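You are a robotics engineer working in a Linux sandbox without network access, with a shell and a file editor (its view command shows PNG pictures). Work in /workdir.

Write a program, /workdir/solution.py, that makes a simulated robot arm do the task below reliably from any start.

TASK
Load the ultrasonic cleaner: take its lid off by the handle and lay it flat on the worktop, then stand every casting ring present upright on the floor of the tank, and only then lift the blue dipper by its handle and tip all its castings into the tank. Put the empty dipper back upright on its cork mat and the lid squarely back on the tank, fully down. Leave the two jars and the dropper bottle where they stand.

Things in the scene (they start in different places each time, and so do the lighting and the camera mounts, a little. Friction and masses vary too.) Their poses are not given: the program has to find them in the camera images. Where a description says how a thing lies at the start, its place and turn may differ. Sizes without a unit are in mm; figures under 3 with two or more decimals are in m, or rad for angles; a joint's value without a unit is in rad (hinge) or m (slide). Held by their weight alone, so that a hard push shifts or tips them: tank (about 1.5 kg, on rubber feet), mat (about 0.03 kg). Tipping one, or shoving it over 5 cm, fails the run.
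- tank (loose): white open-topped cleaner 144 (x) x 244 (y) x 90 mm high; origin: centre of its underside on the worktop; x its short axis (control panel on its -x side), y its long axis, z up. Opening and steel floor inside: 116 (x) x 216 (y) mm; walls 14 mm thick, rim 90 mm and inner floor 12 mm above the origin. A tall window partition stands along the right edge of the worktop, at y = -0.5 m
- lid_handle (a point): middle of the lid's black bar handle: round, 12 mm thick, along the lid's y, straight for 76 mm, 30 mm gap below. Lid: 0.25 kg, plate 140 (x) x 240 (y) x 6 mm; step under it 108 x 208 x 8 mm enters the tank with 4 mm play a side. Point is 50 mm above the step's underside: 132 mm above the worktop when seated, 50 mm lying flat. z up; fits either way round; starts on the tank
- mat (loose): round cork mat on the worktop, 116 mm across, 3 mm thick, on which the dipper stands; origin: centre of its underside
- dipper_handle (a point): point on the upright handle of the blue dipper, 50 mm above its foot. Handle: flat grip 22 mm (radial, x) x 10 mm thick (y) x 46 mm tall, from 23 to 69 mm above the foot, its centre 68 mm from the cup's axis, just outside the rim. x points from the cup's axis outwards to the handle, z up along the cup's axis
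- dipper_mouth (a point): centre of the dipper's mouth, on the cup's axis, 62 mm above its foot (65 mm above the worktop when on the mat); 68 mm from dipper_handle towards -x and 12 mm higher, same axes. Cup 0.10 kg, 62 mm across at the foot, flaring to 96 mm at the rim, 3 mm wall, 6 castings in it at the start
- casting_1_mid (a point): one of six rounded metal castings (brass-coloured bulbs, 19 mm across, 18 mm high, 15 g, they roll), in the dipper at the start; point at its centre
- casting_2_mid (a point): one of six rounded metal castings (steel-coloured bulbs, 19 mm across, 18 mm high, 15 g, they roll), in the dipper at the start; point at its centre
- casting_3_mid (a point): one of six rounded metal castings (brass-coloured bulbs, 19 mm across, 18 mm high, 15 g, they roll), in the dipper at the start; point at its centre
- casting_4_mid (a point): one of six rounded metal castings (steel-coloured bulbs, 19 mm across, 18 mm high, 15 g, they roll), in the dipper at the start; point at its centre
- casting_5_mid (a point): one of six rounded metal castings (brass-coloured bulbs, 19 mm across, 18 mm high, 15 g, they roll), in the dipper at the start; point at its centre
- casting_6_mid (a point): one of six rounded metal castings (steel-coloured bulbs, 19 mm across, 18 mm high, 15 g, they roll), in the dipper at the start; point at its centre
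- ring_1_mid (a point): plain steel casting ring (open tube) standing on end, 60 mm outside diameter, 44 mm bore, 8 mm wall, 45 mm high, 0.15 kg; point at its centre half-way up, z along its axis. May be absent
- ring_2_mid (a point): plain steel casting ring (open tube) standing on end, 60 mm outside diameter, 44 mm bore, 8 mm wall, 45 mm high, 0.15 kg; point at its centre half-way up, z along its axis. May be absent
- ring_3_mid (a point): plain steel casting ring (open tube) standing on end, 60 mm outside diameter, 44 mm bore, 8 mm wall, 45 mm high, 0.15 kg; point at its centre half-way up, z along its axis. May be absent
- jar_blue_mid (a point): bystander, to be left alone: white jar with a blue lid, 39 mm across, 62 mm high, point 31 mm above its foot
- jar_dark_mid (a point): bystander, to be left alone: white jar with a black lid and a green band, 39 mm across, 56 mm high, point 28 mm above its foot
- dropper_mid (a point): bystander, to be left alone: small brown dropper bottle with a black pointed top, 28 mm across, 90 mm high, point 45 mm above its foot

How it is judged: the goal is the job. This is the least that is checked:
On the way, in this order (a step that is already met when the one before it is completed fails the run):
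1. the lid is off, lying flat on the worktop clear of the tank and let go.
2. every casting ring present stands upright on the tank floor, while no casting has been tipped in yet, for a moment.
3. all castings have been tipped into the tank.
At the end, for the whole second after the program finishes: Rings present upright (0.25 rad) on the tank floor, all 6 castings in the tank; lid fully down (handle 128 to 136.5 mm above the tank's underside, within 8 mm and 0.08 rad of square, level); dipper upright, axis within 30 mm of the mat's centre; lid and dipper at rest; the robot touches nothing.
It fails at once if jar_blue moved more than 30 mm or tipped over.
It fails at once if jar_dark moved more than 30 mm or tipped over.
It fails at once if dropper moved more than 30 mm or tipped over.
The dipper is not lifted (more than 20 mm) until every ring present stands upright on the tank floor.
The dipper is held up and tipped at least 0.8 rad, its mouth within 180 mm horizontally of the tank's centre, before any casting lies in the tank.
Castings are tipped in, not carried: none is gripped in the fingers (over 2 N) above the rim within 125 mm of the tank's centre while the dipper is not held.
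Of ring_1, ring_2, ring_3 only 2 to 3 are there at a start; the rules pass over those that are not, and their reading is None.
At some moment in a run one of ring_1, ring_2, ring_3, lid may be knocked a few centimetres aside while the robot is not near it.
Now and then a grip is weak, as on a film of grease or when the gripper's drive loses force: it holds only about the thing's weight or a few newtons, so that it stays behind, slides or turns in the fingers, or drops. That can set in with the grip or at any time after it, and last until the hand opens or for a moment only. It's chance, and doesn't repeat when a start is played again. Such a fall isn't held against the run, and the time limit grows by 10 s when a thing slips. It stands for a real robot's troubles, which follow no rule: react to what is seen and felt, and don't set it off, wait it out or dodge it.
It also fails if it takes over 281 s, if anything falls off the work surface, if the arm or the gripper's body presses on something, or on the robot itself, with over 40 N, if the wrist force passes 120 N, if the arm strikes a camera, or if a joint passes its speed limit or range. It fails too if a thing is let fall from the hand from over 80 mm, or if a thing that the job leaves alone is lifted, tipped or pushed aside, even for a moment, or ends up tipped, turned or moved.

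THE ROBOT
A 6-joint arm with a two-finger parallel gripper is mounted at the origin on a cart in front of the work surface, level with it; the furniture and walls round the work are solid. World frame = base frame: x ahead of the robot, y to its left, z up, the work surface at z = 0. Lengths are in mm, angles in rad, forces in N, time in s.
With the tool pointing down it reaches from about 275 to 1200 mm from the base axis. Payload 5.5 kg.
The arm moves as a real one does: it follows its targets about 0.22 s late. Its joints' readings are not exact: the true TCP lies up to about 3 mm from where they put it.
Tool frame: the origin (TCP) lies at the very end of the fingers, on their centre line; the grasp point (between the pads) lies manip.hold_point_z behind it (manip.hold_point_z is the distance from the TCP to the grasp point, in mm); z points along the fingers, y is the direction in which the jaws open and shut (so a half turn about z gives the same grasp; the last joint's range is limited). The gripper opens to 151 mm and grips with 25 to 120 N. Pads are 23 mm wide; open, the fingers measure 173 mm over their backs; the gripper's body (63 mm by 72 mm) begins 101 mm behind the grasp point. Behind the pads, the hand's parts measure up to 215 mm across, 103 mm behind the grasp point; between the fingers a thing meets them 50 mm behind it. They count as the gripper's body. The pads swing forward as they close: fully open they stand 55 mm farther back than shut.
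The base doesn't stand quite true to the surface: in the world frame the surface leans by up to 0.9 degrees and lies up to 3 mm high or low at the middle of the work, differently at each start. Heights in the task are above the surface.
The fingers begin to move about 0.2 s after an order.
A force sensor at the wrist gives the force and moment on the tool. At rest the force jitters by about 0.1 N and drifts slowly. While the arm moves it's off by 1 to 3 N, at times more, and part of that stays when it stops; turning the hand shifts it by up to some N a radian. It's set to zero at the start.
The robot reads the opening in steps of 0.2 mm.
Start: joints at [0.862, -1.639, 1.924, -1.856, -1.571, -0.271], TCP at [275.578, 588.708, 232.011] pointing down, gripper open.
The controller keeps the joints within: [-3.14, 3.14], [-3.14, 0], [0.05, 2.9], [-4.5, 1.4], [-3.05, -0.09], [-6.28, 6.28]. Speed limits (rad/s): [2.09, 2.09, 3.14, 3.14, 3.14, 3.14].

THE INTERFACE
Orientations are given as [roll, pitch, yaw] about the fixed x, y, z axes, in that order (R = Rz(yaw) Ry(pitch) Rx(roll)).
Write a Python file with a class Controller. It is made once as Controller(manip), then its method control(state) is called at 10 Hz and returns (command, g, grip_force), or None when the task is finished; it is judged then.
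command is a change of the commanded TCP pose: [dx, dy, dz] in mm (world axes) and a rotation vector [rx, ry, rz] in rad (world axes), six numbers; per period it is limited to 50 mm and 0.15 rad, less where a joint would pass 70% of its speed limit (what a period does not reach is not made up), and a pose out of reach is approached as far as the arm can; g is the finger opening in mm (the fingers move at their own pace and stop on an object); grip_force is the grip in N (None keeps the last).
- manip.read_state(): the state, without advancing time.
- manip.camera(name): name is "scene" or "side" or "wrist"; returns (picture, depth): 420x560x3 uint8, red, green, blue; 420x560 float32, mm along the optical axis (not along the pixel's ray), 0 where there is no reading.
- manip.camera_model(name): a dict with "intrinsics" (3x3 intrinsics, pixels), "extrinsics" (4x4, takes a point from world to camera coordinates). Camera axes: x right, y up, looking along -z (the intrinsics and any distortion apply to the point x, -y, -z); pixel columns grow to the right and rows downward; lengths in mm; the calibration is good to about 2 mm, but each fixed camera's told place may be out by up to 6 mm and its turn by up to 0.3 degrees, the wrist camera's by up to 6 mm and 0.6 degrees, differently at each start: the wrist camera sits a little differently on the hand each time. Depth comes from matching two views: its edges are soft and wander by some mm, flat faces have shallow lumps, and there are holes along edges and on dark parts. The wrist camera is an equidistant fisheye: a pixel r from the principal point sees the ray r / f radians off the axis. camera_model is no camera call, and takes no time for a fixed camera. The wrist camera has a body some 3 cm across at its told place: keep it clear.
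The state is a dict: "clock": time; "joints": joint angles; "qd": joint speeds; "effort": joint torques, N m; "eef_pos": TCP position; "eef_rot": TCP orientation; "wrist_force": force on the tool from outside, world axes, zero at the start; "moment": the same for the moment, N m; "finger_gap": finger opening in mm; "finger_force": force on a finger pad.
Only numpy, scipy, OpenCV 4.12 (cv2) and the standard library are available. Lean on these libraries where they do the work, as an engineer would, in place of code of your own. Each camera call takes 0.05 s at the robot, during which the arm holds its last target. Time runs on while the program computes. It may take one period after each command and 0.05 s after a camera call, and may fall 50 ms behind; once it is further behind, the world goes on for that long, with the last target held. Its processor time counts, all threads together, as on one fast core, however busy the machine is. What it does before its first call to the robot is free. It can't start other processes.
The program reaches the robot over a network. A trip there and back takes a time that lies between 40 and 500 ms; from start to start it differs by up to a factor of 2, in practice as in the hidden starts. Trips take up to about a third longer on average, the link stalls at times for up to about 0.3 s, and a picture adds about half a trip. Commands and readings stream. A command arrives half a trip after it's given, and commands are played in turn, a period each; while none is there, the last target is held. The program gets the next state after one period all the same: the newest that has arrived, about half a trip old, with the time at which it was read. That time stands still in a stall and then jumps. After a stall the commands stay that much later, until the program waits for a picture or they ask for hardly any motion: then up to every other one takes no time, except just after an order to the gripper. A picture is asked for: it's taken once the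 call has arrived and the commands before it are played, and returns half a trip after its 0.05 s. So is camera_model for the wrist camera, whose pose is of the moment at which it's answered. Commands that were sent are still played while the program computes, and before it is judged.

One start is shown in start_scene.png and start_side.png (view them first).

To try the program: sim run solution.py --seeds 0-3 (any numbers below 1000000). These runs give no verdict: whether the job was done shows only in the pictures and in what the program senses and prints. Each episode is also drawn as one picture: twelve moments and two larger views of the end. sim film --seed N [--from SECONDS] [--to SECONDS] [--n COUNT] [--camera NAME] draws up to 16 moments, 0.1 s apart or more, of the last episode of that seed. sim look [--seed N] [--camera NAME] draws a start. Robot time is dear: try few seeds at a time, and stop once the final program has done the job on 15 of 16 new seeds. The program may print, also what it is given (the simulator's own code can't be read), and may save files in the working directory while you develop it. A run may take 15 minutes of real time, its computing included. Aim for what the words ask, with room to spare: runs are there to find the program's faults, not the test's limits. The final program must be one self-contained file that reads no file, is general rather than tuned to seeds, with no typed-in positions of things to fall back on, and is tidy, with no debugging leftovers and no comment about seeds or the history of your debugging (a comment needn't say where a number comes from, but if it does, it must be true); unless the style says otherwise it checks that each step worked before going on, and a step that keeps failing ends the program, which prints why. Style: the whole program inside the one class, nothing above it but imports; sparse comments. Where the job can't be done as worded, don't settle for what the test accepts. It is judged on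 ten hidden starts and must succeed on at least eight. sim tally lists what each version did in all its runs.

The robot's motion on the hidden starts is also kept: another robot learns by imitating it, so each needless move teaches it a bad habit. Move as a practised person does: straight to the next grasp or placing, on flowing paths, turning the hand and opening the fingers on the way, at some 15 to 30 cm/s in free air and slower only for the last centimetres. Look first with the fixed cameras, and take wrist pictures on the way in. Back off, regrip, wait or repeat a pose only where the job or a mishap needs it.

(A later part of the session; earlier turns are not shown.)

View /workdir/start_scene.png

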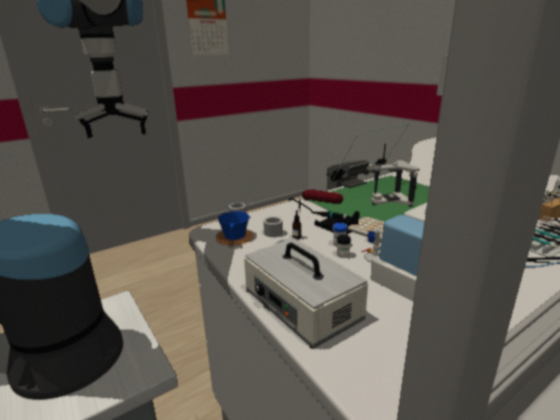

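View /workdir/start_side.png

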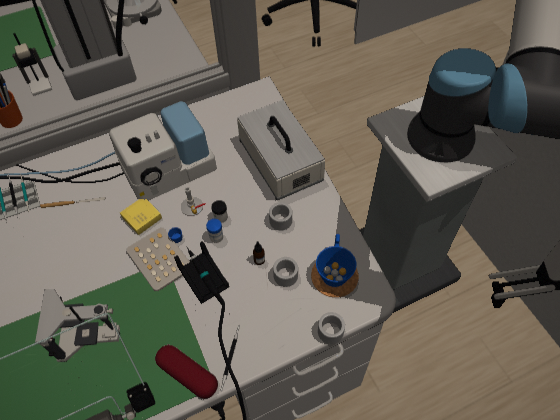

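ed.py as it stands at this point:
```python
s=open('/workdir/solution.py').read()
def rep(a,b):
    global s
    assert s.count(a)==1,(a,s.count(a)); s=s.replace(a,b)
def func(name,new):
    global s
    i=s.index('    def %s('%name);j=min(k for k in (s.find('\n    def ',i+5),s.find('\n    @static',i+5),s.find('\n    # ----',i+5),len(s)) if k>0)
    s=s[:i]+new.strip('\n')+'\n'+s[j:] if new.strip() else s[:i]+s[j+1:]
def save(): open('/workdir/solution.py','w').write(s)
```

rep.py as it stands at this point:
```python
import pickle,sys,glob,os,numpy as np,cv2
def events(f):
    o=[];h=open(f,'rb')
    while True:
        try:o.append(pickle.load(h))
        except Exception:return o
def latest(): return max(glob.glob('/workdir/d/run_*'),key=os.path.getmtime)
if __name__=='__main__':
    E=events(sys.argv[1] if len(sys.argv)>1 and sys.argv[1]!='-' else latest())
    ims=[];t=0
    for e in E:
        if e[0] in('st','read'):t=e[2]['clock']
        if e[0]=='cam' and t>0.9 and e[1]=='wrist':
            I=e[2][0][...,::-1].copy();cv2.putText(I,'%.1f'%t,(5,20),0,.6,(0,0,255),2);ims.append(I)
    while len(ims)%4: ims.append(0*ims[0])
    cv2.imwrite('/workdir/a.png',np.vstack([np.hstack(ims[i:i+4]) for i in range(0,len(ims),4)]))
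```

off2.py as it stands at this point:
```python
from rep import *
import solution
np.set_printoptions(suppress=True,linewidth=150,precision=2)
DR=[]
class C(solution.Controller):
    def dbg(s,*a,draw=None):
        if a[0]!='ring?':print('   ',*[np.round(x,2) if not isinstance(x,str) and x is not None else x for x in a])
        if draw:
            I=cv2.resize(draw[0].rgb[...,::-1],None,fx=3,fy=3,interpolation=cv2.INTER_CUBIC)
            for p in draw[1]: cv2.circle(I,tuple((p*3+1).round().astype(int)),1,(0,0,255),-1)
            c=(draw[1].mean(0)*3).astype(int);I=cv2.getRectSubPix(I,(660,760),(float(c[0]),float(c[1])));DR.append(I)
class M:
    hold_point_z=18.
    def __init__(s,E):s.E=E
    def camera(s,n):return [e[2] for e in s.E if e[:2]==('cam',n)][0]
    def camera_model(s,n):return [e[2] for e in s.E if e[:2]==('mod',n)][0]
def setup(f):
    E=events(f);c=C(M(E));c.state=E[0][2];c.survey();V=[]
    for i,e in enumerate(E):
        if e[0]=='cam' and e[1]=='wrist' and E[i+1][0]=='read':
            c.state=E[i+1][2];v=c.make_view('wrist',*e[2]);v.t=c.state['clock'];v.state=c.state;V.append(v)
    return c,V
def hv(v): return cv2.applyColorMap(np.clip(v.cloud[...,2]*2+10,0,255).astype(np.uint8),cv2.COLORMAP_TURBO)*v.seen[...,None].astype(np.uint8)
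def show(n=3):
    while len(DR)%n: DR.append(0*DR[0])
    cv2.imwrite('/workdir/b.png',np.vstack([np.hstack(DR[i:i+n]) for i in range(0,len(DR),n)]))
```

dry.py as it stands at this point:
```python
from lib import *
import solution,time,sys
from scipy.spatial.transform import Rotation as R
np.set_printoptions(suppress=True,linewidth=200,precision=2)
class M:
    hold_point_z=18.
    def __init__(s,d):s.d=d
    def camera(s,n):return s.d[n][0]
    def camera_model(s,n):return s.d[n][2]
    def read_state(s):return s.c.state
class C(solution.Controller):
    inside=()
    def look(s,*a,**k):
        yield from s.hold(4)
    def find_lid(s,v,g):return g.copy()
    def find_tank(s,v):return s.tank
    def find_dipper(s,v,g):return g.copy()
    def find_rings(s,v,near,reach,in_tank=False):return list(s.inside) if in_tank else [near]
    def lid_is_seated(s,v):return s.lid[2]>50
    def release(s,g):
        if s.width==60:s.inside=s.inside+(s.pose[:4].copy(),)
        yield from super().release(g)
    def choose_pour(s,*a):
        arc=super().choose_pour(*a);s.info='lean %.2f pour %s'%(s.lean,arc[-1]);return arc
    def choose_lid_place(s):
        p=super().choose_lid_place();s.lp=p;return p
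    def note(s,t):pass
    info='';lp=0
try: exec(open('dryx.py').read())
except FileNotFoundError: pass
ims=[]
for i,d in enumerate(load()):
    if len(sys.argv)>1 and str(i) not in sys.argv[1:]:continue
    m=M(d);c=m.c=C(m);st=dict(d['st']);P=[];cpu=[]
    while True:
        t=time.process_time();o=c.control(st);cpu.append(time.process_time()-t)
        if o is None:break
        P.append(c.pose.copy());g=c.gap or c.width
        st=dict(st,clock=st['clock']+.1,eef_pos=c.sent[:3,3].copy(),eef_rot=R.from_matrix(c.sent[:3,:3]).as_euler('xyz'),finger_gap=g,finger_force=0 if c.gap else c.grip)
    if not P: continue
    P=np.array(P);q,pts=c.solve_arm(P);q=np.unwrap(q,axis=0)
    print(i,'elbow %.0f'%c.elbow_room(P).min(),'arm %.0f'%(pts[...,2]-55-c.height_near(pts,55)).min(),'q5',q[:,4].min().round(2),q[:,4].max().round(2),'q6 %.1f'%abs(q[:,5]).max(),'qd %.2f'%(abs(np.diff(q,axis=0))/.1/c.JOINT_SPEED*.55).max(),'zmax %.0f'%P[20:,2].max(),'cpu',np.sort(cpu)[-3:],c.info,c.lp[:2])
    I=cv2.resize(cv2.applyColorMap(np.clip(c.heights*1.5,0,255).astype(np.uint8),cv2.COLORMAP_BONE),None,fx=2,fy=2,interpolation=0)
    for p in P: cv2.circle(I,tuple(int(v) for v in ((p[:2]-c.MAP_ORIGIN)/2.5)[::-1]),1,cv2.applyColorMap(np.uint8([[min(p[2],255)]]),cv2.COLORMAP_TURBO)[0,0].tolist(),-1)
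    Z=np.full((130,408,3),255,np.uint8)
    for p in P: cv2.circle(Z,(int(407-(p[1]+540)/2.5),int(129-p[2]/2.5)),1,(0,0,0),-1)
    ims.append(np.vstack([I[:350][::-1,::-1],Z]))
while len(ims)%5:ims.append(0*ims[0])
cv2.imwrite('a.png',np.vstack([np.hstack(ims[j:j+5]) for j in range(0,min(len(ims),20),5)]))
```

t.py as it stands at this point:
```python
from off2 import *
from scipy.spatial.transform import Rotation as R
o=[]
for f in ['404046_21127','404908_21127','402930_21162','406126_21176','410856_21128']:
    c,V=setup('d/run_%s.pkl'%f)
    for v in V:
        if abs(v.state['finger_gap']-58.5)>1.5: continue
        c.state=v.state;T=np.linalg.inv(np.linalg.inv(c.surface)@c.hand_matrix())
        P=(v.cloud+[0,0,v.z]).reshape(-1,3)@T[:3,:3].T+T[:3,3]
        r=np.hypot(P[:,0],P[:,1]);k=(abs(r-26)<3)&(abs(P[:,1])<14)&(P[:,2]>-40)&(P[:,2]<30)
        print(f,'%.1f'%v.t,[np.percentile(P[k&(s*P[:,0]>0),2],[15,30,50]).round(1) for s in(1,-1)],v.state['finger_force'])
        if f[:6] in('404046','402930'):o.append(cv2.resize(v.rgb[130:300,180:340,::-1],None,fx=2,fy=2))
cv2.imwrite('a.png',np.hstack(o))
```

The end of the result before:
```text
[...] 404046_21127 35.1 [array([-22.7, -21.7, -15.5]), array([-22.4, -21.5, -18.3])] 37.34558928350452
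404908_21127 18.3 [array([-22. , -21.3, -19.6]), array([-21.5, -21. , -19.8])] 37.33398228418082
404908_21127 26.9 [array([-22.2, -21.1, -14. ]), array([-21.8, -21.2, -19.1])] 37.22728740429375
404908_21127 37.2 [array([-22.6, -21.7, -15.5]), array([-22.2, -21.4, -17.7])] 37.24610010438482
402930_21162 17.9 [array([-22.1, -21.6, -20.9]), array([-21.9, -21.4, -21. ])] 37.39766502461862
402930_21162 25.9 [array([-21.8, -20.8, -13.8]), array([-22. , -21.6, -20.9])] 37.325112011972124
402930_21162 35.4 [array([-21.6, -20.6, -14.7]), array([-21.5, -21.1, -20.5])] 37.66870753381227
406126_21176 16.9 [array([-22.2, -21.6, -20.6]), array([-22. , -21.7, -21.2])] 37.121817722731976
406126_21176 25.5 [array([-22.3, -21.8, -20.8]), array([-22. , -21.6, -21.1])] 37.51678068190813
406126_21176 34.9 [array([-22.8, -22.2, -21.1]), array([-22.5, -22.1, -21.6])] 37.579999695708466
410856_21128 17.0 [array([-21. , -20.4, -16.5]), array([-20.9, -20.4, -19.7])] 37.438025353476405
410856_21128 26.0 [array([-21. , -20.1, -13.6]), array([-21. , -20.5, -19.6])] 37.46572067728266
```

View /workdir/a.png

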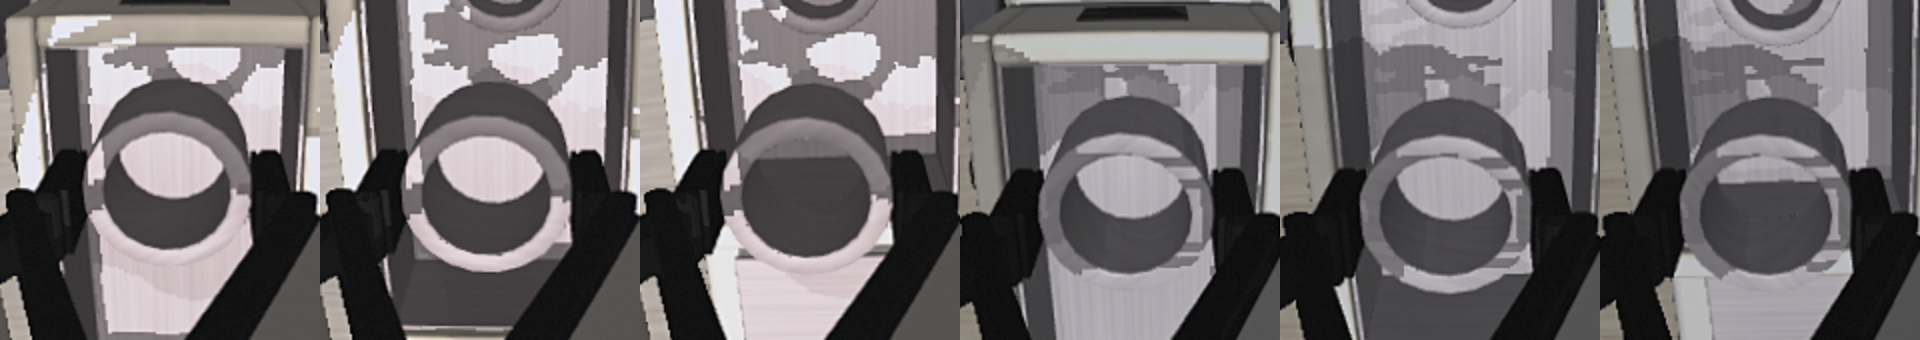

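```bash
cd /workdir; cp solution.py v1_solution.py; cat > e2.py <<'E'
import ed
from ed import rep,func,save
s=ed.s
i=s.index('    def remove_lid(self):');j=s.index('    # ------------------------------------------------------------------ motion')
ed.s=s[:i]+'''    # ------------------------------------------------------------------ the lid

    def remove_lid(self):
        yield from self.inspect_lid(relevel=True)
        if not self.lid_tilt.any():
            self.tank = self.lid - [0, 0, self.LID_SEAT, 0]
        self.lid_place = self.choose_lid_place()
        for _ in range(self.TRIES):
            if (yield from self.move_lid(self.lid_place)):
                return
            yield from self.inspect_lid()
            clear = not (self.footprint(self.lid, 70, 120) & self.footprint(self.tank, 92, 142)).any()
            if clear and self.lid[2] < 5 and not self.lid_tilt.any():
                self.paint_lid(self.tank, False)
                self.paint_lid(self.lid, True)
                return
        raise self.Failure("the lid could not be laid on the worktop")

    def replace_lid(self):
        correction = np.zeros(2)
        yield from self.inspect_lid()
        for attempt in range(self.TRIES + 2):
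            tilt = np.linalg.norm(self.lid_tilt)
            if tilt > 0.12 or (attempt == 3 and self.lid[2] > 40):
                self.note("laying the lid down to start afresh")
                if (yield from self.move_lid(self.lid_place)):
                    yield from self.inspect_tank()
                correction = np.zeros(2)
            else:
                if tilt > 0.02 and np.linalg.norm(self.lid[:2] - self.tank[:2]) < 6:
                    correction += 2 * self.lid_tilt / tilt  # its step is caught on the rim at the high side
                # The hand faces the way it did when it measured the tank, so that the arm's errors cancel.
                over = self.to_world(correction + [46 * self.lid_tilt[0], 0], self.tank)
                yield from self.move_lid(np.array([*over, self.tank[2] + self.LID_SEAT, self.tank[3]]))
            view = yield from self.inspect_lid()
            if self.lid_is_seated(view):
                return
            self.note("the lid is not seated")
        raise self.Failure("the lid does not go down on the tank")

    def lid_grasp(self, lid, tilt=(0, 0)):
        handle = np.array([*lid[:2], lid[2] + self.LID_BAR, lid[3] + np.pi / 2, -np.arcsin(tilt[1])])
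        return self.backed(handle, 12 * abs(tilt[0]) - self.LID_DEPTH)

    def inspect_lid(self, relevel=False):
        """Goes to just above the lid's handle and measures the lid from there."""
        hover = self.raised(self.lid_grasp(self.lid), 80)
        yield from self.travel(hover, gap=56, first=self.rise_after_loss(hover[2] - 15))
        view = yield from self.look(relevel=relevel)
        found = self.find_lid(view, self.lid)
        if found is None:
            raise self.Failure("the lid is not to be seen")
        self.lid, self.lid_tilt = found
        return view

    def move_lid(self, place):
        if abs(self.lid_tilt[0]) > 0.25:
            self.gap = 36
        yield from self.approach(self.lid_grasp(self.lid, self.lid_tilt))
        if not (yield from self.close(12, self.LIGHT_GRIP)):
            return False
        self.paint_lid(self.lid, False)
        yield from self.travel(self.raised(self.lid_grasp(place), 0.5), load="lid", land=True)
        if not self.holding():
            self.note("the lid slipped out")
            self.lid = np.array([*self.lost[:2], self.LID_SEAT + 5, self.lost[3] - np.pi / 2])
            return False
        yield from self.release(44)
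        self.lid = place.copy()
        self.paint_lid(place, True)
        return abs(self.pose[2] - self.lid_grasp(place)[2]) < 25

'''+s[s.index('    def choose_lid_place'):s.index('    def load_rings')]+'''    # ------------------------------------------------------------------ the rings

    def load_rings(self):
        expected = len(self.rings)
        for _ in range(3 + 2 * self.TRIES):
            if self.rings:
                self.rings.sort(key=lambda ring: np.linalg.norm(ring[:2] - self.tank[:2]))
                picked = yield from self.pick_ring(self.rings.pop(0))
                if picked is None:
                    expected -= 1
                elif picked:
                    yield from self.place_ring()
                continue
            view = yield from self.inspect_tank()
            yield from self.gather_rings(view, self.tank, [self.ring_home], fallen=len(self.inside) < max(expected, 2))
            if not self.rings and len(self.inside) < 3:
                side = self.make_view("side", *self.manip.camera("side"))
                self.rings = [ring for ring in self.spot_rings(side) if not self.over_tank(ring)]
                if not self.rings and len(self.inside) < max(expected, 2):
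                    self.rings = self.find_fallen_rings(side, self.ring_home, 350)[:1]
                    if not self.rings:
                        raise self.Failure("a ring is neither standing in the tank nor to be seen")
            if not self.rings:
                return
            expected = len(self.inside) + len(self.rings)
        raise self.Failure("the rings could not all be stood in the tank")

    def pick_ring(self, ring):
        """True with the ring in hand, False if it is queued again, None if there is no ring."""
        grasp = self.ring_grasp(ring)
        hover = grasp + [-15 * np.cos(grasp[3]), -15 * np.sin(grasp[3]), 105, 0, 0]
        yield from self.travel(hover, gap=self.RING_OPEN)
        view = yield from self.look()
        found = self.find_rings(view, ring, 90)
        for other in self.rings:
            if len(found) > 1 or (found and np.linalg.norm(found[0][:2] - other[:2]) < 20):
                found = sorted(found, key=lambda r: np.linalg.norm(r[:2] - other[:2]))
                found = found[np.linalg.norm(found[0][:2] - other[:2]) < 20:]
        if not found:
            self.note("no ring stands here")
            queued = len(self.rings)
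            yield from self.gather_rings(view, ring, [ring])
            return False if len(self.rings) > queued else None
        self.ring_home = min(found, key=lambda r: np.linalg.norm(r[:2] - ring[:2]))
        yield from self.approach(self.ring_grasp(self.ring_home))
        if not (yield from self.close(60, self.LIGHT_GRIP)):
            self.rings.append(self.ring_home)
            return False
        self.heights[self.disc(self.ring_home, 42)] = 0
        return True

    def place_ring(self):
        slot = self.choose_slot()
        along = -50 if slot is None else self.to_local(slot[:2], self.tank)[1] - 20
        yield from self.travel(self.over_floor([0, along], 123), load="ring")
        if self.holding():
            view = yield from self.look()
        if self.holding():
            self.measure_tank(view)
            sag, slot = self.ring_sag(view), self.choose_slot(view)
            if slot is None:
                yield from self.make_room(sag)
                return
            yield from self.approach(self.raised(slot, sag), load="ring")
        if self.holding():
            yield from self.release(self.RING_RELEASE)
            self.inside.append(slot[:4])
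            return
        self.note("a ring slipped out")
        spot = self.lost
        if self.over_tank(spot):
            view = yield from self.inspect_tank()
        else:
            hover = np.array([*spot[:2], 165, spot[3], 0])
            yield from self.travel(hover, gap=self.RING_OPEN, first=self.rise_after_loss(150))
            view = yield from self.look()
        yield from self.gather_rings(view, spot, [self.ring_home])

    def gather_rings(self, view, near, places, fallen=True):
        """Queues the rings seen on the worktop, and sets a fallen one on end."""
        for ring in self.find_rings(view, near, 200):
            if not self.over_tank(ring) and all(np.linalg.norm(ring[:2] - r[:2]) > 45 for r in self.rings):
                self.rings.append(ring)
                return
        if fallen:
            for ring in self.find_fallen_rings(view, near, 200)[:1]:
                yield from self.right_ring(ring, places[0])

    def right_ring(self, ring, place):
        """Turns a ring that lies on its side upright; one in the tank is first laid on the worktop."""
        self.note("a ring lies on its side")
        boxed = self.over_tank(ring)
        place = place if boxed else ring
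        self.heights[self.disc(ring, 48) & (self.heights < 75)] = 0
        body = self.body_points(None)

        def cheapest(height, spot, yaws, pitch, depth):
            poses = np.array([[*spot[:2], height, self.nearest(yaw, self.pose[3], 2 * np.pi), pitch] for yaw in yaws])
            poses = self.backed(poses, -depth)
            costs = [abs(pose[3] - self.pose[3]) + np.maximum(overlap + 5, 0) for pose, overlap
                     in zip(poses, self.overlap(poses, body, 5))]
            for k in np.argsort(costs):
                if self.arm_is_free(np.array([poses[k], self.raised(poses[k], 80)])):
                    return poses[k]
            raise self.Failure("a fallen ring is out of reach")

        pitch, depth = (0.0, 10) if boxed else (np.pi / 4, 14)
        grasp = cheapest(ring[2] + 30, ring, ring[3] + np.array([0, np.pi]), pitch, depth)
        width = 60
        if boxed and abs(self.wrap(ring[3] - self.tank[3], np.pi)) < np.pi / 4:
            width, grasp[3] = 45, self.nearest(ring[3] + np.pi / 2, self.pose[3], np.pi)
        opening = width + (12 if boxed else 26)
        yield from self.travel(grasp, gap=opening, land=True)
        if (yield from self.close(width, 60)):
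            goal = cheapest(place[2] + (31.5 if boxed else 24.5), place, np.arange(12) * np.pi / 6, -pitch, depth)
            yield from self.travel(goal, load="fallen ring", land=True)
            yield from self.release(width + 20)
        self.rings.append(np.array([*place[:2], 0, 0]))

    def make_room(self, sag):
        """Puts the ring in hand back, and slides those in the tank up to its far end by their bores."""
        self.note("the rings in the tank leave no room")
        yield from self.travel(self.raised(self.ring_grasp(self.ring_home), sag + 1), load="ring", land=True)
        yield from self.release(self.RING_OPEN)
        self.rings.append(self.ring_home)
        self.heights[self.disc(self.ring_home, 30)] = 45
        yield from self.inspect_tank(gap=1)
        places = sorted((self.to_local(ring[:2], self.tank) for ring in self.inside), key=lambda xy: -xy[1])
        self.inside = []
        for k, at in enumerate(places):
            goal = np.array([0, 74 - 63.0 * k])
            way = goal - at
            if way[1] > 4:
                yield from self.travel(self.over_floor(at, 24), land=True)
                pushed = goal + 5 * way / np.linalg.norm(way)
                yield from self.follow(self.blend([self.pose, self.over_floor(pushed, 24)]), land=True)
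                yield from self.follow(self.blend([self.pose, self.over_floor(goal, 24), self.over_floor(goal, 60)]))
                at = goal
            self.inside.append(self.over_floor(at, 0)[:4])

'''+s[s.index('    def ring_grasp'):s.index('    def choose_slot')]+'''    def over_floor(self, xy, height):
        """The hand over a point of the tank's floor, its jaws across the tank."""
        return np.array([*self.to_world(xy, self.tank), self.tank[2] + self.FLOOR + height, self.tank[3] + np.pi / 2, 0])

    def over_tank(self, pose):
        return (np.abs(self.to_local(pose[:2], self.tank)) < [72, 122]).all()

    def choose_slot(self, view=None):
        """Where the next ring goes on the tank's centre line: packed from the far end, the last one roomily."""
        slots = np.column_stack([np.zeros(153), np.arange(76, -77, -1)])
        room = 78 - np.abs(slots[:, 1])
        for ring in self.inside:
            room = np.minimum(room, np.linalg.norm(slots - self.to_local(ring[:2], self.tank), axis=1) - 60)
        if view is not None:
            points = view.cloud[view.seen & (np.abs(view.cloud[..., 2] - 55) < 14)][::3]
            local = self.to_local(points[:, :2], self.tank)
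            local = local[np.abs(local[:, 1]) < 98]
            room[(np.linalg.norm(local - slots[:, None], axis=2) < 27).sum(1) > 25] = 0
        if room.max() < 2:
            return None
        best = np.minimum(room, 5).argmax() if self.rings else len(room) - 1 - np.minimum(room, 10)[::-1].argmax()
        return self.over_floor(slots[best], self.RING_GRASP + 0.5)

    def inspect_tank(self, gap=None):
        """Looks into the tank with the hand empty."""
        gap = gap or self.RING_RELEASE
        yield from self.travel(self.over_floor([0, -85], 153), gap=gap, first=self.rise_after_loss(150))
        view = yield from self.look()
        self.inside = []
        self.measure_tank(view, whole=True)
        return view

    def measure_tank(self, view, whole=False):
        tank = self.find_tank(view)
        if tank is None:
            raise self.Failure("the open tank is not to be seen")
        if whole or np.linalg.norm(tank[:2] - self.tank[:2]) > 3:
            self.tank = tank
        self.tank[2] = tank[2]
        found = self.find_rings(view, self.tank, 90, in_tank=True)
        self.inside.sort(key=lambda old: min((np.linalg.norm(old[:2] - ring[:2]) for ring in found), default=0))
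        self.inside = found + self.inside[len(found):]

    # ------------------------------------------------------------------ the dipper

    def pour_castings(self):
        yield from self.pick_dipper()
        self.mat = self.mat if self.mat is not None else self.dipper
        tip = self.POUR_TIP
        for _ in range(self.TRIES):
            arc = self.choose_pour(tip)
            offsets = np.linalg.norm((arc - self.pose) * self.LEVER, axis=1)
            arc = arc[min(offsets.argmin() + 1, len(arc) - 1):] if offsets.min() < 50 else arc
            tipped = yield from self.travel(arc[0], load="dipper", then=arc[1:])
            yield from self.hold(2 * tipped)
            empty = yield from self.inspect_cup()
            if empty is None:
                raise self.Failure("the dipper fell before it was seen to be empty")
            if tipped and empty:
                yield from self.return_dipper(self.choose_pour(tip)[-2::-1])
                return
            self.note("castings are left in the dipper" if tipped else "the dipper shifted in the fingers")
            tip += 0.12 * tipped
        raise self.Failure("the dipper does not empty")

    def pick_dipper(self):
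        """Takes the dipper by its handle and lifts it just clear, to see that it does not turn in the fingers."""
        for _ in range(self.TRIES):
            self.choose_lean(self.dipper)
            hover = self.unlean(self.hand_for_cup(self.dipper) + [0, 0, 80, 0, -0.3])
            yield from self.travel(hover, gap=42)
            dipper = self.find_dipper((yield from self.look()), self.dipper)
            if dipper is None:
                raise self.Failure("the dipper is not to be seen standing")
            self.dipper = dipper
            self.mat = dipper if self.mat is None else self.mat
            self.choose_lean(dipper)
            grasp, planned = self.hand_for_cup(dipper), self.carry
            yield from self.approach(grasp)
            if not (yield from self.close(10, self.FIRM_GRIP)):
                continue
            yield from self.follow(self.blend([self.pose, self.raised(grasp, 22)]))
            seen = (yield from self.inspect_cup()) is not None
            if seen and abs(self.carry[0] - planned[0]) < 0.1 and np.abs(self.carry - planned).max() < 8:
                self.heights[self.disc(dipper, 62) | self.disc(grasp, 35)] = 0
                return
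            self.note("the dipper slipped in the fingers")
            if self.holding():
                yield from self.follow(self.blend([self.pose, self.raised(grasp, 1)]), land=True)
            yield from self.release(42)
        raise self.Failure("the dipper cannot be gripped firmly")

    def return_dipper(self, way_back=()):
        """Stands the dipper on its mat; if it hangs askew, by rolling it upright about the edge of its foot."""
        for _ in range(self.TRIES):
            carry = self.carry
            self.choose_lean(self.mat)
            lean, self.carry = min(self.carry[0] + 0.03, carry[0]), carry
            pads = carry[1:] - self.manip.hold_point_z * np.array([np.sin(carry[0]), -np.cos(carry[0])])
            tips = np.linspace(carry[0] - lean, 0, 5)
            poses = self.cup_path(self.mat[:3] + [0, 0, 0.7], self.wrap(self.mat[3] + np.pi), [31, 0], tips, pads)
            poses[:, :2] += self.to_world([-31, 0], self.mat) - self.mat[:2]
            poses[:, 4] = lean
            poses = self.backed(poses, -self.manip.hold_point_z)
            if (yield from self.travel(poses[0], load="dipper", first=way_back, land=True)):
                if tips[0] > 0.05:
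                    self.grip = self.LIGHT_GRIP
                    yield from self.follow(self.blend(poses), land=True)
                break
            self.note("the dipper shifted in the fingers")
            if (yield from self.inspect_cup()) is None:
                raise self.Failure("the dipper fell")
            way_back = ()
        else:
            raise self.Failure("the dipper keeps slipping")
        yield from self.release(42)
        self.dipper = self.mat
        self.heights[self.disc(self.mat, 52) | self.disc(self.pose, 15)] = 72

    def check_dipper(self):
        for _ in range(self.TRIES):
            dipper = self.spot_dipper(self.make_view("side", *self.manip.camera("side")))
            if dipper is None:
                raise self.Failure("the dipper is not to be seen standing")
            if np.linalg.norm(dipper[:2] - self.dipper_spotted[:2]) < 20:
                return
            self.note("the dipper is off its mat")
            self.dipper = dipper
            yield from self.pick_dipper()
            yield from self.return_dipper()
            yield from self.travel(self.raised(self.lid_grasp(self.lid), 80))
        raise self.Failure("the dipper does not stay on its mat")

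    def choose_lean(self, dipper):
        """Leaning the hand back at the grasp, as far as the elbow allows, keeps it high when pouring.

        carry holds that lean, and the TCP's place ahead of and above the middle of the cup's foot.
        """
        for lean in np.arange(0.41, -0.35, -0.04):
            depth = self.manip.hold_point_z
            self.carry = np.array([lean, depth * np.sin(lean) - 69, 50 - depth * np.cos(lean)])
            grasp = self.hand_for_cup(dipper)
            if self.arm_is_free(np.array([grasp, self.raised(grasp, 20)])):
                return
        raise self.Failure("the arm cannot reach the dipper's handle")

    def hand_for_cup(self, dipper):
        return self.cup_path(dipper[:3], self.wrap(dipper[3] + np.pi), [0, 0], np.zeros(1), self.carry[1:])[0]

    def cup_path(self, pivot, heading, about, tips, point):
        """Poses of a point of the cup while it tips forward about another, held at the pivot."""
        ahead, up = np.subtract(point, about)
        reach = ahead * np.cos(tips) + up * np.sin(tips)
        return np.column_stack([pivot[0] + reach * np.cos(heading), pivot[1] + reach * np.sin(heading),
                                pivot[2] + up * np.cos(tips) - ahead * np.sin(tips),
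                                np.full_like(tips, heading), self.carry[0] - tips])

    def choose_pour(self, tip):
        """Hand poses that tip the cup about its lip, low over the middle of the tank."""
        tips = np.linspace(0.7, tip, 9)
        options = []
        for heading, rise in itertools.product(np.arange(-0.8, 1.55, 0.15), (0, 15, 30, 50, 75)):
            lip = self.tank[:3] + [-20 * np.cos(heading), -20 * np.sin(heading), self.RIM + 14]
            arc = self.cup_path(lip, heading, [48, 62], tips, self.carry[1:])
            arc[:, 2] += np.maximum(62 * np.cos(tips) - 17 * np.sin(tips), 0)
            arc[:, 2] += np.interp(tips, [0.7, 1.3, 1.5, tip], [18, 0, 0, rise])
            options.append((abs(heading - self.pose[3]) + rise / 8, arc))
        body = self.body_points(None)
        for _, arc in sorted(options, key=lambda option: option[0]):
            if self.arm_is_free(arc) and self.overlap(arc, body, 20).max() < -20:
                return arc
        raise self.Failure("the arm has no room to tip the dipper")

    def inspect_cup(self):
        """Measures how the cup hangs in the hand; says whether it is empty, or None if it is gone."""
        yield from self.hold(3)
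        rgb, depth = self.manip.camera("wrist")
        self.state = self.manip.read_state()
        self.felt = self.state
        if not self.holding():
            return None
        return self.measure_cup(rgb, depth)

'''+s[j:]
rep("        self.mat = self.mat if self.mat is not None else self.dipper\n","")
rep("""        yield from self.replace_lid()
""","""        yield from self.replace_lid()
        yield from self.check_dipper()
""")
rep("""        self.rings = self.spot_rings(side)
""","""        self.dipper_spotted = self.dipper
        self.rings = self.spot_rings(side)
        if not self.rings:
            raise self.Failure("the side camera shows no ring")
        self.ring_home = self.rings[0]
""")
rep("""        self.void = np.zeros(self.MAP_SHAPE, bool)
""","""        self.void = np.zeros(self.MAP_SHAPE, bool)
        self.inside = []
        self.lid_tilt = np.zeros(2)
        self.mat = self.lost = None
""")
rep("RIM, FLOOR, LID_SEAT, LID_BAR = 90.0, 12.0, 82.0, 50.0","RIM, FLOOR, LID_SEAT, LID_BAR, LID_DEPTH = 90.0, 12.0, 82.0, 50.0, 20.0")
rep("    MAT, POUR_TIP = 3.0, 1.75\n","    MAT, POUR_TIP = 3.0, 1.75\n    LIGHT_GRIP, FIRM_GRIP, BUMP = 27.0, 80.0, 28.0\n")
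func('close','''
    def close(self, width, force):
        """Grips a thing of the given width, or opens again if the grip is not firm."""
        opening, before = self.gap, self.state
        self.gap, self.grip, self.width, self.lost = 0.0, force, width, None
        resting = 0
        for _ in range(30):
            yield self.command(self.pose)
            gap = self.state["finger_gap"]
            if self.state["clock"] > before["clock"]:
                resting = (resting + 1) * (gap < width + 5 and abs(gap - before["finger_gap"]) < 1)
            before = self.state
            if not self.holding() or resting > 3:
                break
            if gap < width + 5 and self.state["finger_force"] > 0.7 * force:
                return True
        self.note(f"no firm grip: gap {gap:.1f} mm, {self.state['finger_force']:.0f} N")
        yield from self.release(opening)
        return False
''')
func('holding','''
    def holding(self):
        if self.state["finger_gap"] > max(self.width - 10, 4):
            return True
        if self.lost is None:
            hand = np.linalg.inv(self.surface) @ self.hand_matrix()
            yaw = self.nearest(np.arctan2(hand[1, 0], hand[0, 0]), self.pose[3], 2 * np.pi)
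            self.lost = np.array([*hand[:3, 3], yaw])
        return False

    def grip_changed(self):
        return (abs(self.state["finger_gap"] - self.felt["finger_gap"]) > 0.7
                or abs(self.state["finger_force"] - self.felt["finger_force"]) > 0.1 * self.grip)

    def rise_after_loss(self, height):
        """A dropped thing is not on the map, so the hand first rises clear of it."""
        lost, self.lost = self.lost, None
        return [] if lost is None else [self.raised(self.pose, max(height - self.pose[2], 0))]
''')
rep("        yield from self.hold(1)\n        self.gap = gap\n","        yield from self.hold(1)\n        self.gap, self.lost = gap, None\n")
rep("lined_up = goal + [0, 0, 75 if load else 50, 0, 0]","lined_up = self.raised(goal, 80 if load else 50)")
rep("""            leave, arrive = self.unlean(start + lift[0] * up), self.unlean(goal + lift[2] * up)
""","""            leave, arrive = self.unlean(self.raised(start, lift[0])), self.unlean(self.raised(goal, lift[2]))
""")
rep("        up = np.array([0, 0, 1, 0, 0])\n","")
rep("""            poses = self.lid_grasp(place) + np.outer([0, 100], [0, 0, 1, 0, 0])
            if self.arm_is_free(poses):""","""            grasp = self.lid_grasp(place)
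            if self.arm_is_free(np.array([grasp, self.raised(grasp, 100)])):""")
rep("False if the load is lost on the way.","False if the load slips or the hand bumps on the way.")
rep("self.lean - path[:, 4]","self.carry[0] - path[:, 4]")
rep("""            if load and not self.holding():
                return False
        return True
""","""            if load and not self.holding() or load == "dipper" and self.grip_changed():
                return False
            if tick > 0.6 and np.linalg.norm(self.state["wrist_force"]) > self.BUMP:
                yield from self.give_way()
                return False
        return True

    def give_way(self):
        """Takes the target back to where the hand was stopped."""
        self.note("the hand met something")
        stopped = (np.linalg.inv(self.surface) @ self.hand_matrix())[:3, 3]
        for pose in np.linspace(self.pose, [*stopped, *self.pose[3:]], 4)[1:]:
            yield self.command(pose)

    @staticmethod
    def raised(pose, height):
        return pose + [0, 0, height, 0, 0]

    @staticmethod
    def cup_to_tool(points, carry):
        \"\"\"Takes points (ahead, across, up) of the cup to the tool frame.\"\"\"
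        c, s = np.cos(carry[0]), np.sin(carry[0])
        return (points - [carry[1], 0, carry[2]]) @ np.array([[c, 0, s], [0, -1, 0], [s, 0, -c]])
""")
i=ed.s.index("        circle = np.array([[np.cos(a)");j=ed.s.index("        return np.vstack(parts)")
ed.s=ed.s[:i]+'''        circle = self.circle(12)
        if load == "lid":
            drop = self.LID_BAR - self.LID_DEPTH + 70 * abs(self.lid_tilt[0])
            parts.append(lattice(np.linspace(-120, 120, 13), np.linspace(-70, 70, 8), [drop]))
        elif load == "dipper":
            parts.append(self.cup_to_tool(np.vstack([31 * circle, 15 * circle, 48 * circle + [0, 0, 62]]), self.carry))
        elif load:
            parts.append(30 * circle + [0, 0, self.RING_GRASP])
'''+ed.s[j:]
func('look','''
    def look(self, relevel=False):
        """A wrist picture, taken once the arm has come to rest, and entered on the map."""
        yield from self.hold(4)
        for _ in range(self.TRIES):
            shot = self.manip.camera("wrist")
            self.state = self.manip.read_state()
            if np.linalg.norm(self.state["eef_pos"] - self.sent[:3, 3]) < 1.8:
                break
            yield from self.hold(2)
        if relevel:
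            self.surface = self.surface @ self.plane_frame(self.fit_plane(self.make_view("wrist", *shot, level=False)))
            self.pose[:3] = (np.linalg.inv(self.surface) @ self.sent)[:3, 3]
        view = self.make_view("wrist", *shot)
        self.update_map(view)
        return view
''')
rep("eye=eye, z=0.0, white=128.0,","eye=eye, z=0.0, white=128.0, depth=depth,")
rep("""    @staticmethod
    def box_shape""","""    @staticmethod
    def fallen_ring_shape(x, y, z):
        return (np.abs(x) < 22.5) & (np.abs(np.hypot(y, z - 30) - 26) < 4.5)

    @staticmethod
    def box_shape""")
rep("def tank_shape(","def rim_shape(")
rep("((z < 12) | (np.abs(x) > 58) | (np.abs(y) > 108))","((np.abs(x) > 58) | (np.abs(y) > 108)) & (z > 0)")
rep("return (np.abs(x) < 72) & (np.abs(y) < 122) & ((np.abs(x) > 58) | (np.abs(y) > 108)) & (z > 0)","return (np.abs(x) < 72) & (np.abs(y) < 122) & ((np.abs(x) > 58) | (np.abs(y) > 108))")
func('find_rings','''
    def inside_tank(self, grid, height):
        return (np.abs(self.to_local(grid, self.tank)) < [56, 106]).all(2) & (height < 66)

    def find_rings(self, view, near, reach, in_tank=False):
        mask = self.inside_tank if in_tank else None
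        start = np.array([*near[:2], self.FLOOR * in_tank, 0])
        circle = self.circle(32)
        points, tangents = np.vstack([30 * circle, 22 * circle]) + [0, 0, 45], np.cross([0, 0, 1], [*circle, *circle])
        found = []
        for rough, guess in self.match(view, self.ring_shape, (35, 35, 45), start, reach, 3.0, count=4, mask=mask):
            if rough < 17:
                misfit, ring = self.match(view, self.ring_shape, (33, 33, 45), guess, 9, 1.5, mask=mask)[0]
                self.dbg('ring', rough, misfit, ring)
                if misfit < (11 if in_tank else 9):
                    found.append(self.refine(view, ring, points, tangents))
        return found

    def find_fallen_rings(self, view, near, reach):
        """Rings on their sides, best fit first; a pose's x is the ring's axis."""
        found = []
        for start, within, mask in (([*near[:2], 0, 0], reach, None), ([*self.tank[:2], self.FLOOR, 0], 90, self.inside_tank)):
            for _, guess in self.match(view, self.fallen_ring_shape, (42, 42, 60), np.array(start), within, 4.0,
                                       np.arange(8) * np.pi / 8, count=3, mask=mask):
                misfit, ring = self.match(view, self.fallen_ring_shape, (40, 40, 60), guess, 10, 1.5,
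                                          np.arange(-5, 6) * 0.06, mask=mask)[0]
                self.dbg('fallen', misfit, ring)
                if misfit < 9.5 and self.over_tank(ring) == (mask is not None) and self.is_steel(view, ring, 14, 55):
                    found.append((misfit, ring + [0, 0, view.z, 0]))
        return [ring for _, ring in sorted(found, key=lambda f: f[0])]

    def is_steel(self, view, pose, radius, height):
        rgb = self.sample(view, pose[:2] + radius * self.circle(24)[None, :, :2], pose[2] + height)[0][0]
        return np.mean((np.ptp(rgb, axis=1) < 0.25 * rgb.mean(1)) & (rgb.mean(1) > 0.35 * view.white)) > 0.7

    def tool_points(self, depth):
        return cv2.transform(self.cameras["wrist"].rays * depth[..., None], self.mount[:3])

    def ring_sag(self, view):
        """How far the ring in hand has slid down the pads."""
        points = self.tool_points(view.depth)
        x, y, z = np.moveaxis(points, 2, 0)
        top = (np.abs(np.hypot(x, y) - 26) < 3) & (np.abs(y) < 14) & (np.abs(z) < 40)
        sag = np.percentile(z[top], 20) + 44.5 - self.RING_GRASP if top.sum() > 40 else 0.0
        self.dbg('sag', sag)
        return float(np.clip(sag, 0, 20))

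    def measure_cup(self, rgb, depth):
        """Fits the cup in hand to its blue surface; True if nothing lies in it."""
        points, blue = self.tool_points(depth)[::2, ::2], self.blue(rgb.astype(np.float32))[::2, ::2]
        near = (np.linalg.norm(points, axis=2) < 150) & (np.abs(points[..., 1]) < 52)
        surface = points[near & blue & (np.abs(points[..., 1]) > 8)][::3].astype(float)
        if len(surface) < 60:
            return None

        def profile(points, carry):
            origin = self.cup_to_tool(np.zeros(3), carry)
            cup = (points - origin) @ (self.cup_to_tool(np.eye(3), carry) - origin).T
            return np.hypot(cup[:, 0], cup[:, 1]), cup[:, 2]

        def residuals(x):
            r, h = profile(surface, x / [60, 1, 1])
            wall = np.hypot((r - 28 - h * 17 / 62) * 0.96, np.maximum(np.abs(h - 32) - 30, 0))
            return np.minimum(wall, np.hypot(h - 3, np.maximum(r - 29, 0)))

        fits = []
        for turn in (0, 0.4, 0.8, 1.2):
            start = (self.carry + [turn, 0, 0]) * [60, 1, 1]
            fits.append(least_squares(residuals, start, loss="soft_l1", f_scale=1.5, max_nfev=25))
            if np.median(fits[-1].fun) < 1.2:
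                break
        self.carry = min(fits, key=lambda fit: fit.cost).x / [60, 1, 1]
        r, h = profile(points[near & ~blue], self.carry)
        filled = np.sum((h > 5) & (h < 60) & (r < 25 + h * 17 / 62))
        self.dbg('cup', self.carry, len(fits), np.median(fits[-1].fun), filled)
        return bool(filled < 20)
''')
rep("""            rgb = self.sample(view, ring[:2] + 26 * self.circle(24)[None, :, :2], 45)[0][0]
            steel = np.mean((np.ptp(rgb, axis=1) < 0.25 * rgb.mean(1)) & (rgb.mean(1) > 0.55 * view.white))
            self.dbg('ring?', misfit, ring, steel, self.bare[self.disc(ring, 75)].mean())
            if misfit < 10 and steel > 0.7:""","""            self.dbg('ring?', misfit, ring, self.is_steel(view, ring, 26, 45))
            if misfit < 10 and self.is_steel(view, ring, 26, 45):""")
func('find_lid','''
    def lid_planes(self, view, guess):
        """Frames in which the lid's plate may be level: where it is expected, then on the largest flat faces."""
        frame = np.eye(4)
        frame[:3, 3] = *guess[:2], self.LID_SEAT * (guess[2] > 40)
        yield frame, 0.4
        points = view.cloud[view.seen & view.solid][::9].astype(float)
        points = points[(np.linalg.norm(points[:, :2] - guess[:2], axis=1) < 200) & (np.abs(points[:, 2] - 90) < 82)]
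        chance = np.random.default_rng(0)
        for _ in range(3):
            if len(points) < 200:
                return
            trios = points[chance.integers(len(points), size=(150, 3))]
            normals = np.cross(trios[:, 1] - trios[:, 0], trios[:, 2] - trios[:, 0])
            normals /= np.linalg.norm(normals, axis=1, keepdims=True) + 1e-9
            inliers = np.abs(normals @ points.T - (normals * trios[:, 0]).sum(1)[:, None]) < 1.5
            best = inliers[(inliers.sum(1) * (np.abs(normals[:, 2]) > 0.6)).argmax()]
            face, points = points[best], points[~best]
            normal = np.linalg.svd(face - face.mean(0), full_matrices=False)[2][2]
            normal *= np.sign(normal[2])
            frame = np.eye(4)
            frame[:3, :3] = Rotation.align_vectors([normal], [[0, 0, 1]])[0].as_matrix()
            frame[:3, 3] = face.mean(0) - 14 * normal
            yield frame, 0.8

    def find_lid(self, view, guess):
        """The lid's pose, taken at its handle, and the lean of its normal along its own x and y."""
        found = []
        for frame, turn in self.lid_planes(view, guess):
            level = SimpleNamespace(**{**vars(view), "eye": np.linalg.inv(frame) @ view.eye, "z": 0.0})
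            level.cloud = np.maximum(cv2.transform(view.cloud, np.linalg.inv(frame)[:3]), np.float32([-1e4, -1e4, 0]))
            lid = np.array([0, 0, 0, guess[3]])
            for reach, step, turns in ((80, 4.0, np.arange(-turn, turn + 0.01, 0.1)), (8, 2.0, np.arange(-3, 4) * 0.02)):
                misfit, lid = self.match(level, self.lid_shape, (80, 130, 56), lid, reach, step, turns, face=14)[0]
            found.append((misfit, lid, level, frame))
            self.dbg('lid', misfit, lid, frame[:3, 2], frame[:3, 3])
            if misfit < 5.3:
                break
        misfit, lid, level, frame = min(found, key=lambda f: f[0])
        if misfit > 11:
            return None
        edges = np.vstack([self.rectangle(70, 120, 14), self.rectangle(6, 38, 50)[::2]])
        lid = self.refine(level, lid, *self.along(edges, 16))
        handle = frame[:3] @ [*lid[:2], self.LID_BAR, 1]
        bar = frame[:3, :2] @ [-np.sin(lid[3]), np.cos(lid[3])]
        yaw = self.nearest(np.arctan2(-bar[0], bar[1]), guess[3], np.pi)
        tilt = self.to_local(frame[:2, 2], [0, 0, 0, yaw])
        return np.array([*handle[:2], handle[2] - self.LID_BAR + view.z, yaw]), tilt * (np.hypot(*tilt) > 0.015)
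''')
rep("""        guess = np.array([*self.tank[:2], 0, self.tank[3]])
        misfit, tank = self.match(view, self.tank_shape, (82, 132, 90), guess, 24, 2.0, np.arange(-2, 3) * 0.025)[0]
        self.dbg('tank', misfit, tank)
        if misfit > 30:
            return None
        return self.refine(view, tank, *""","""        tank = np.array([*self.tank[:2], self.RIM - 24, self.tank[3]])
        for reach, step, turn in ((40, 4.0, 0.05), (6, 1.5, 0.012)):
            misfit, tank = self.match(view, self.rim_shape, (82, 132, 24), tank, reach, step, np.arange(-3, 4) * turn)[0]
        self.dbg('tank', misfit, tank)
        if misfit > 9:
            return None
        return self.refine(view, tank * [1, 1, 0, 1], *""")
rep("sums[3] > 0.25 *","sums[3] > 0.2 *")
save()
E
python3 e2.py; cat > t.py <<'E'
from off2 import *
import time
class Q(C):
    def dbg(s,*a,draw=None):
        if a[0] in ('ring','cup','sag','fallen','lid'): L.append('%s %s'%(a[0],' '.join(str(np.round(x,2)) for x in a[1:3 if a[0] in('ring',) else 2 if a[0]!='cup' else 9])))
        if a[0]=='tank':L.append('tank %.1f %s'%(a[1],a[2][[0,1,3]]))
import off2;off2.C=Q;L=[]
for f in ['404046_21127','404908_21127','402930_21162','406126_21176','410856_21128']:
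    c,V=setup('d/run_%s.pkl'%f);c.state=V[0].state
    l,_=c.find_lid(V[0],c.lid);c.tank=l-[0,0,82,0];print(f,c.tank)
    for v in V[1:]:
        L.clear();g=v.state['finger_gap'];p=v.state['eef_pos'];t=time.process_time();r=''
        if 57<g<70 and p[2]>120: r=c.find_tank(v);n=len(c.find_rings(v,c.tank,90,True));c.ring_sag(v) if g<60 else c.find_fallen_rings(v,c.tank,200)
        elif g>80: c.find_rings(v,p,90)
        elif g<10:
            c.choose_lean(c.dipper);r=c.carry;c.measure_cup(*[e[2] for e in events('d/run_%s.pkl'%f) if e[0]=='cam' and np.array_equal(e[2][1],v.depth)][0])
        elif 50<g<57:
            yaw=v.state['eef_rot'][2]-np.pi/2;r=c.find_lid(v,np.array([*p[:2],p[2]-110,yaw]))
        print('  %.1f (%.2f)'%(v.t,time.process_time()-t),r,'|',' | '.join(L))
E
export OMP_NUM_THREADS=1 OPENBLAS_NUM_THREADS=1; python3 t.py
```

```text
  File "/workdir/e2.py", line 474
    ""","""            if load and not self.holding() or load == "dipper" and self.grip_changed():
        ^^^^^^^^^^^^^^^^^^^^^^^^^^^^^^^^^^^^^^^^^^^^^^^^^^^^^^^^^^^^^^^^^^^^^^^^^^^^^^^^^^^^^^^^^^
SyntaxError: invalid syntax. Perhaps you forgot a comma?
Traceback (most recent call last):
  File "/workdir/t.py", line 10, in <module>
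    l,_=c.find_lid(V[0],c.lid);c.tank=l-[0,0,82,0];print(f,c.tank)
    ^^^
ValueError: too many values to unpack (expected 2)
```

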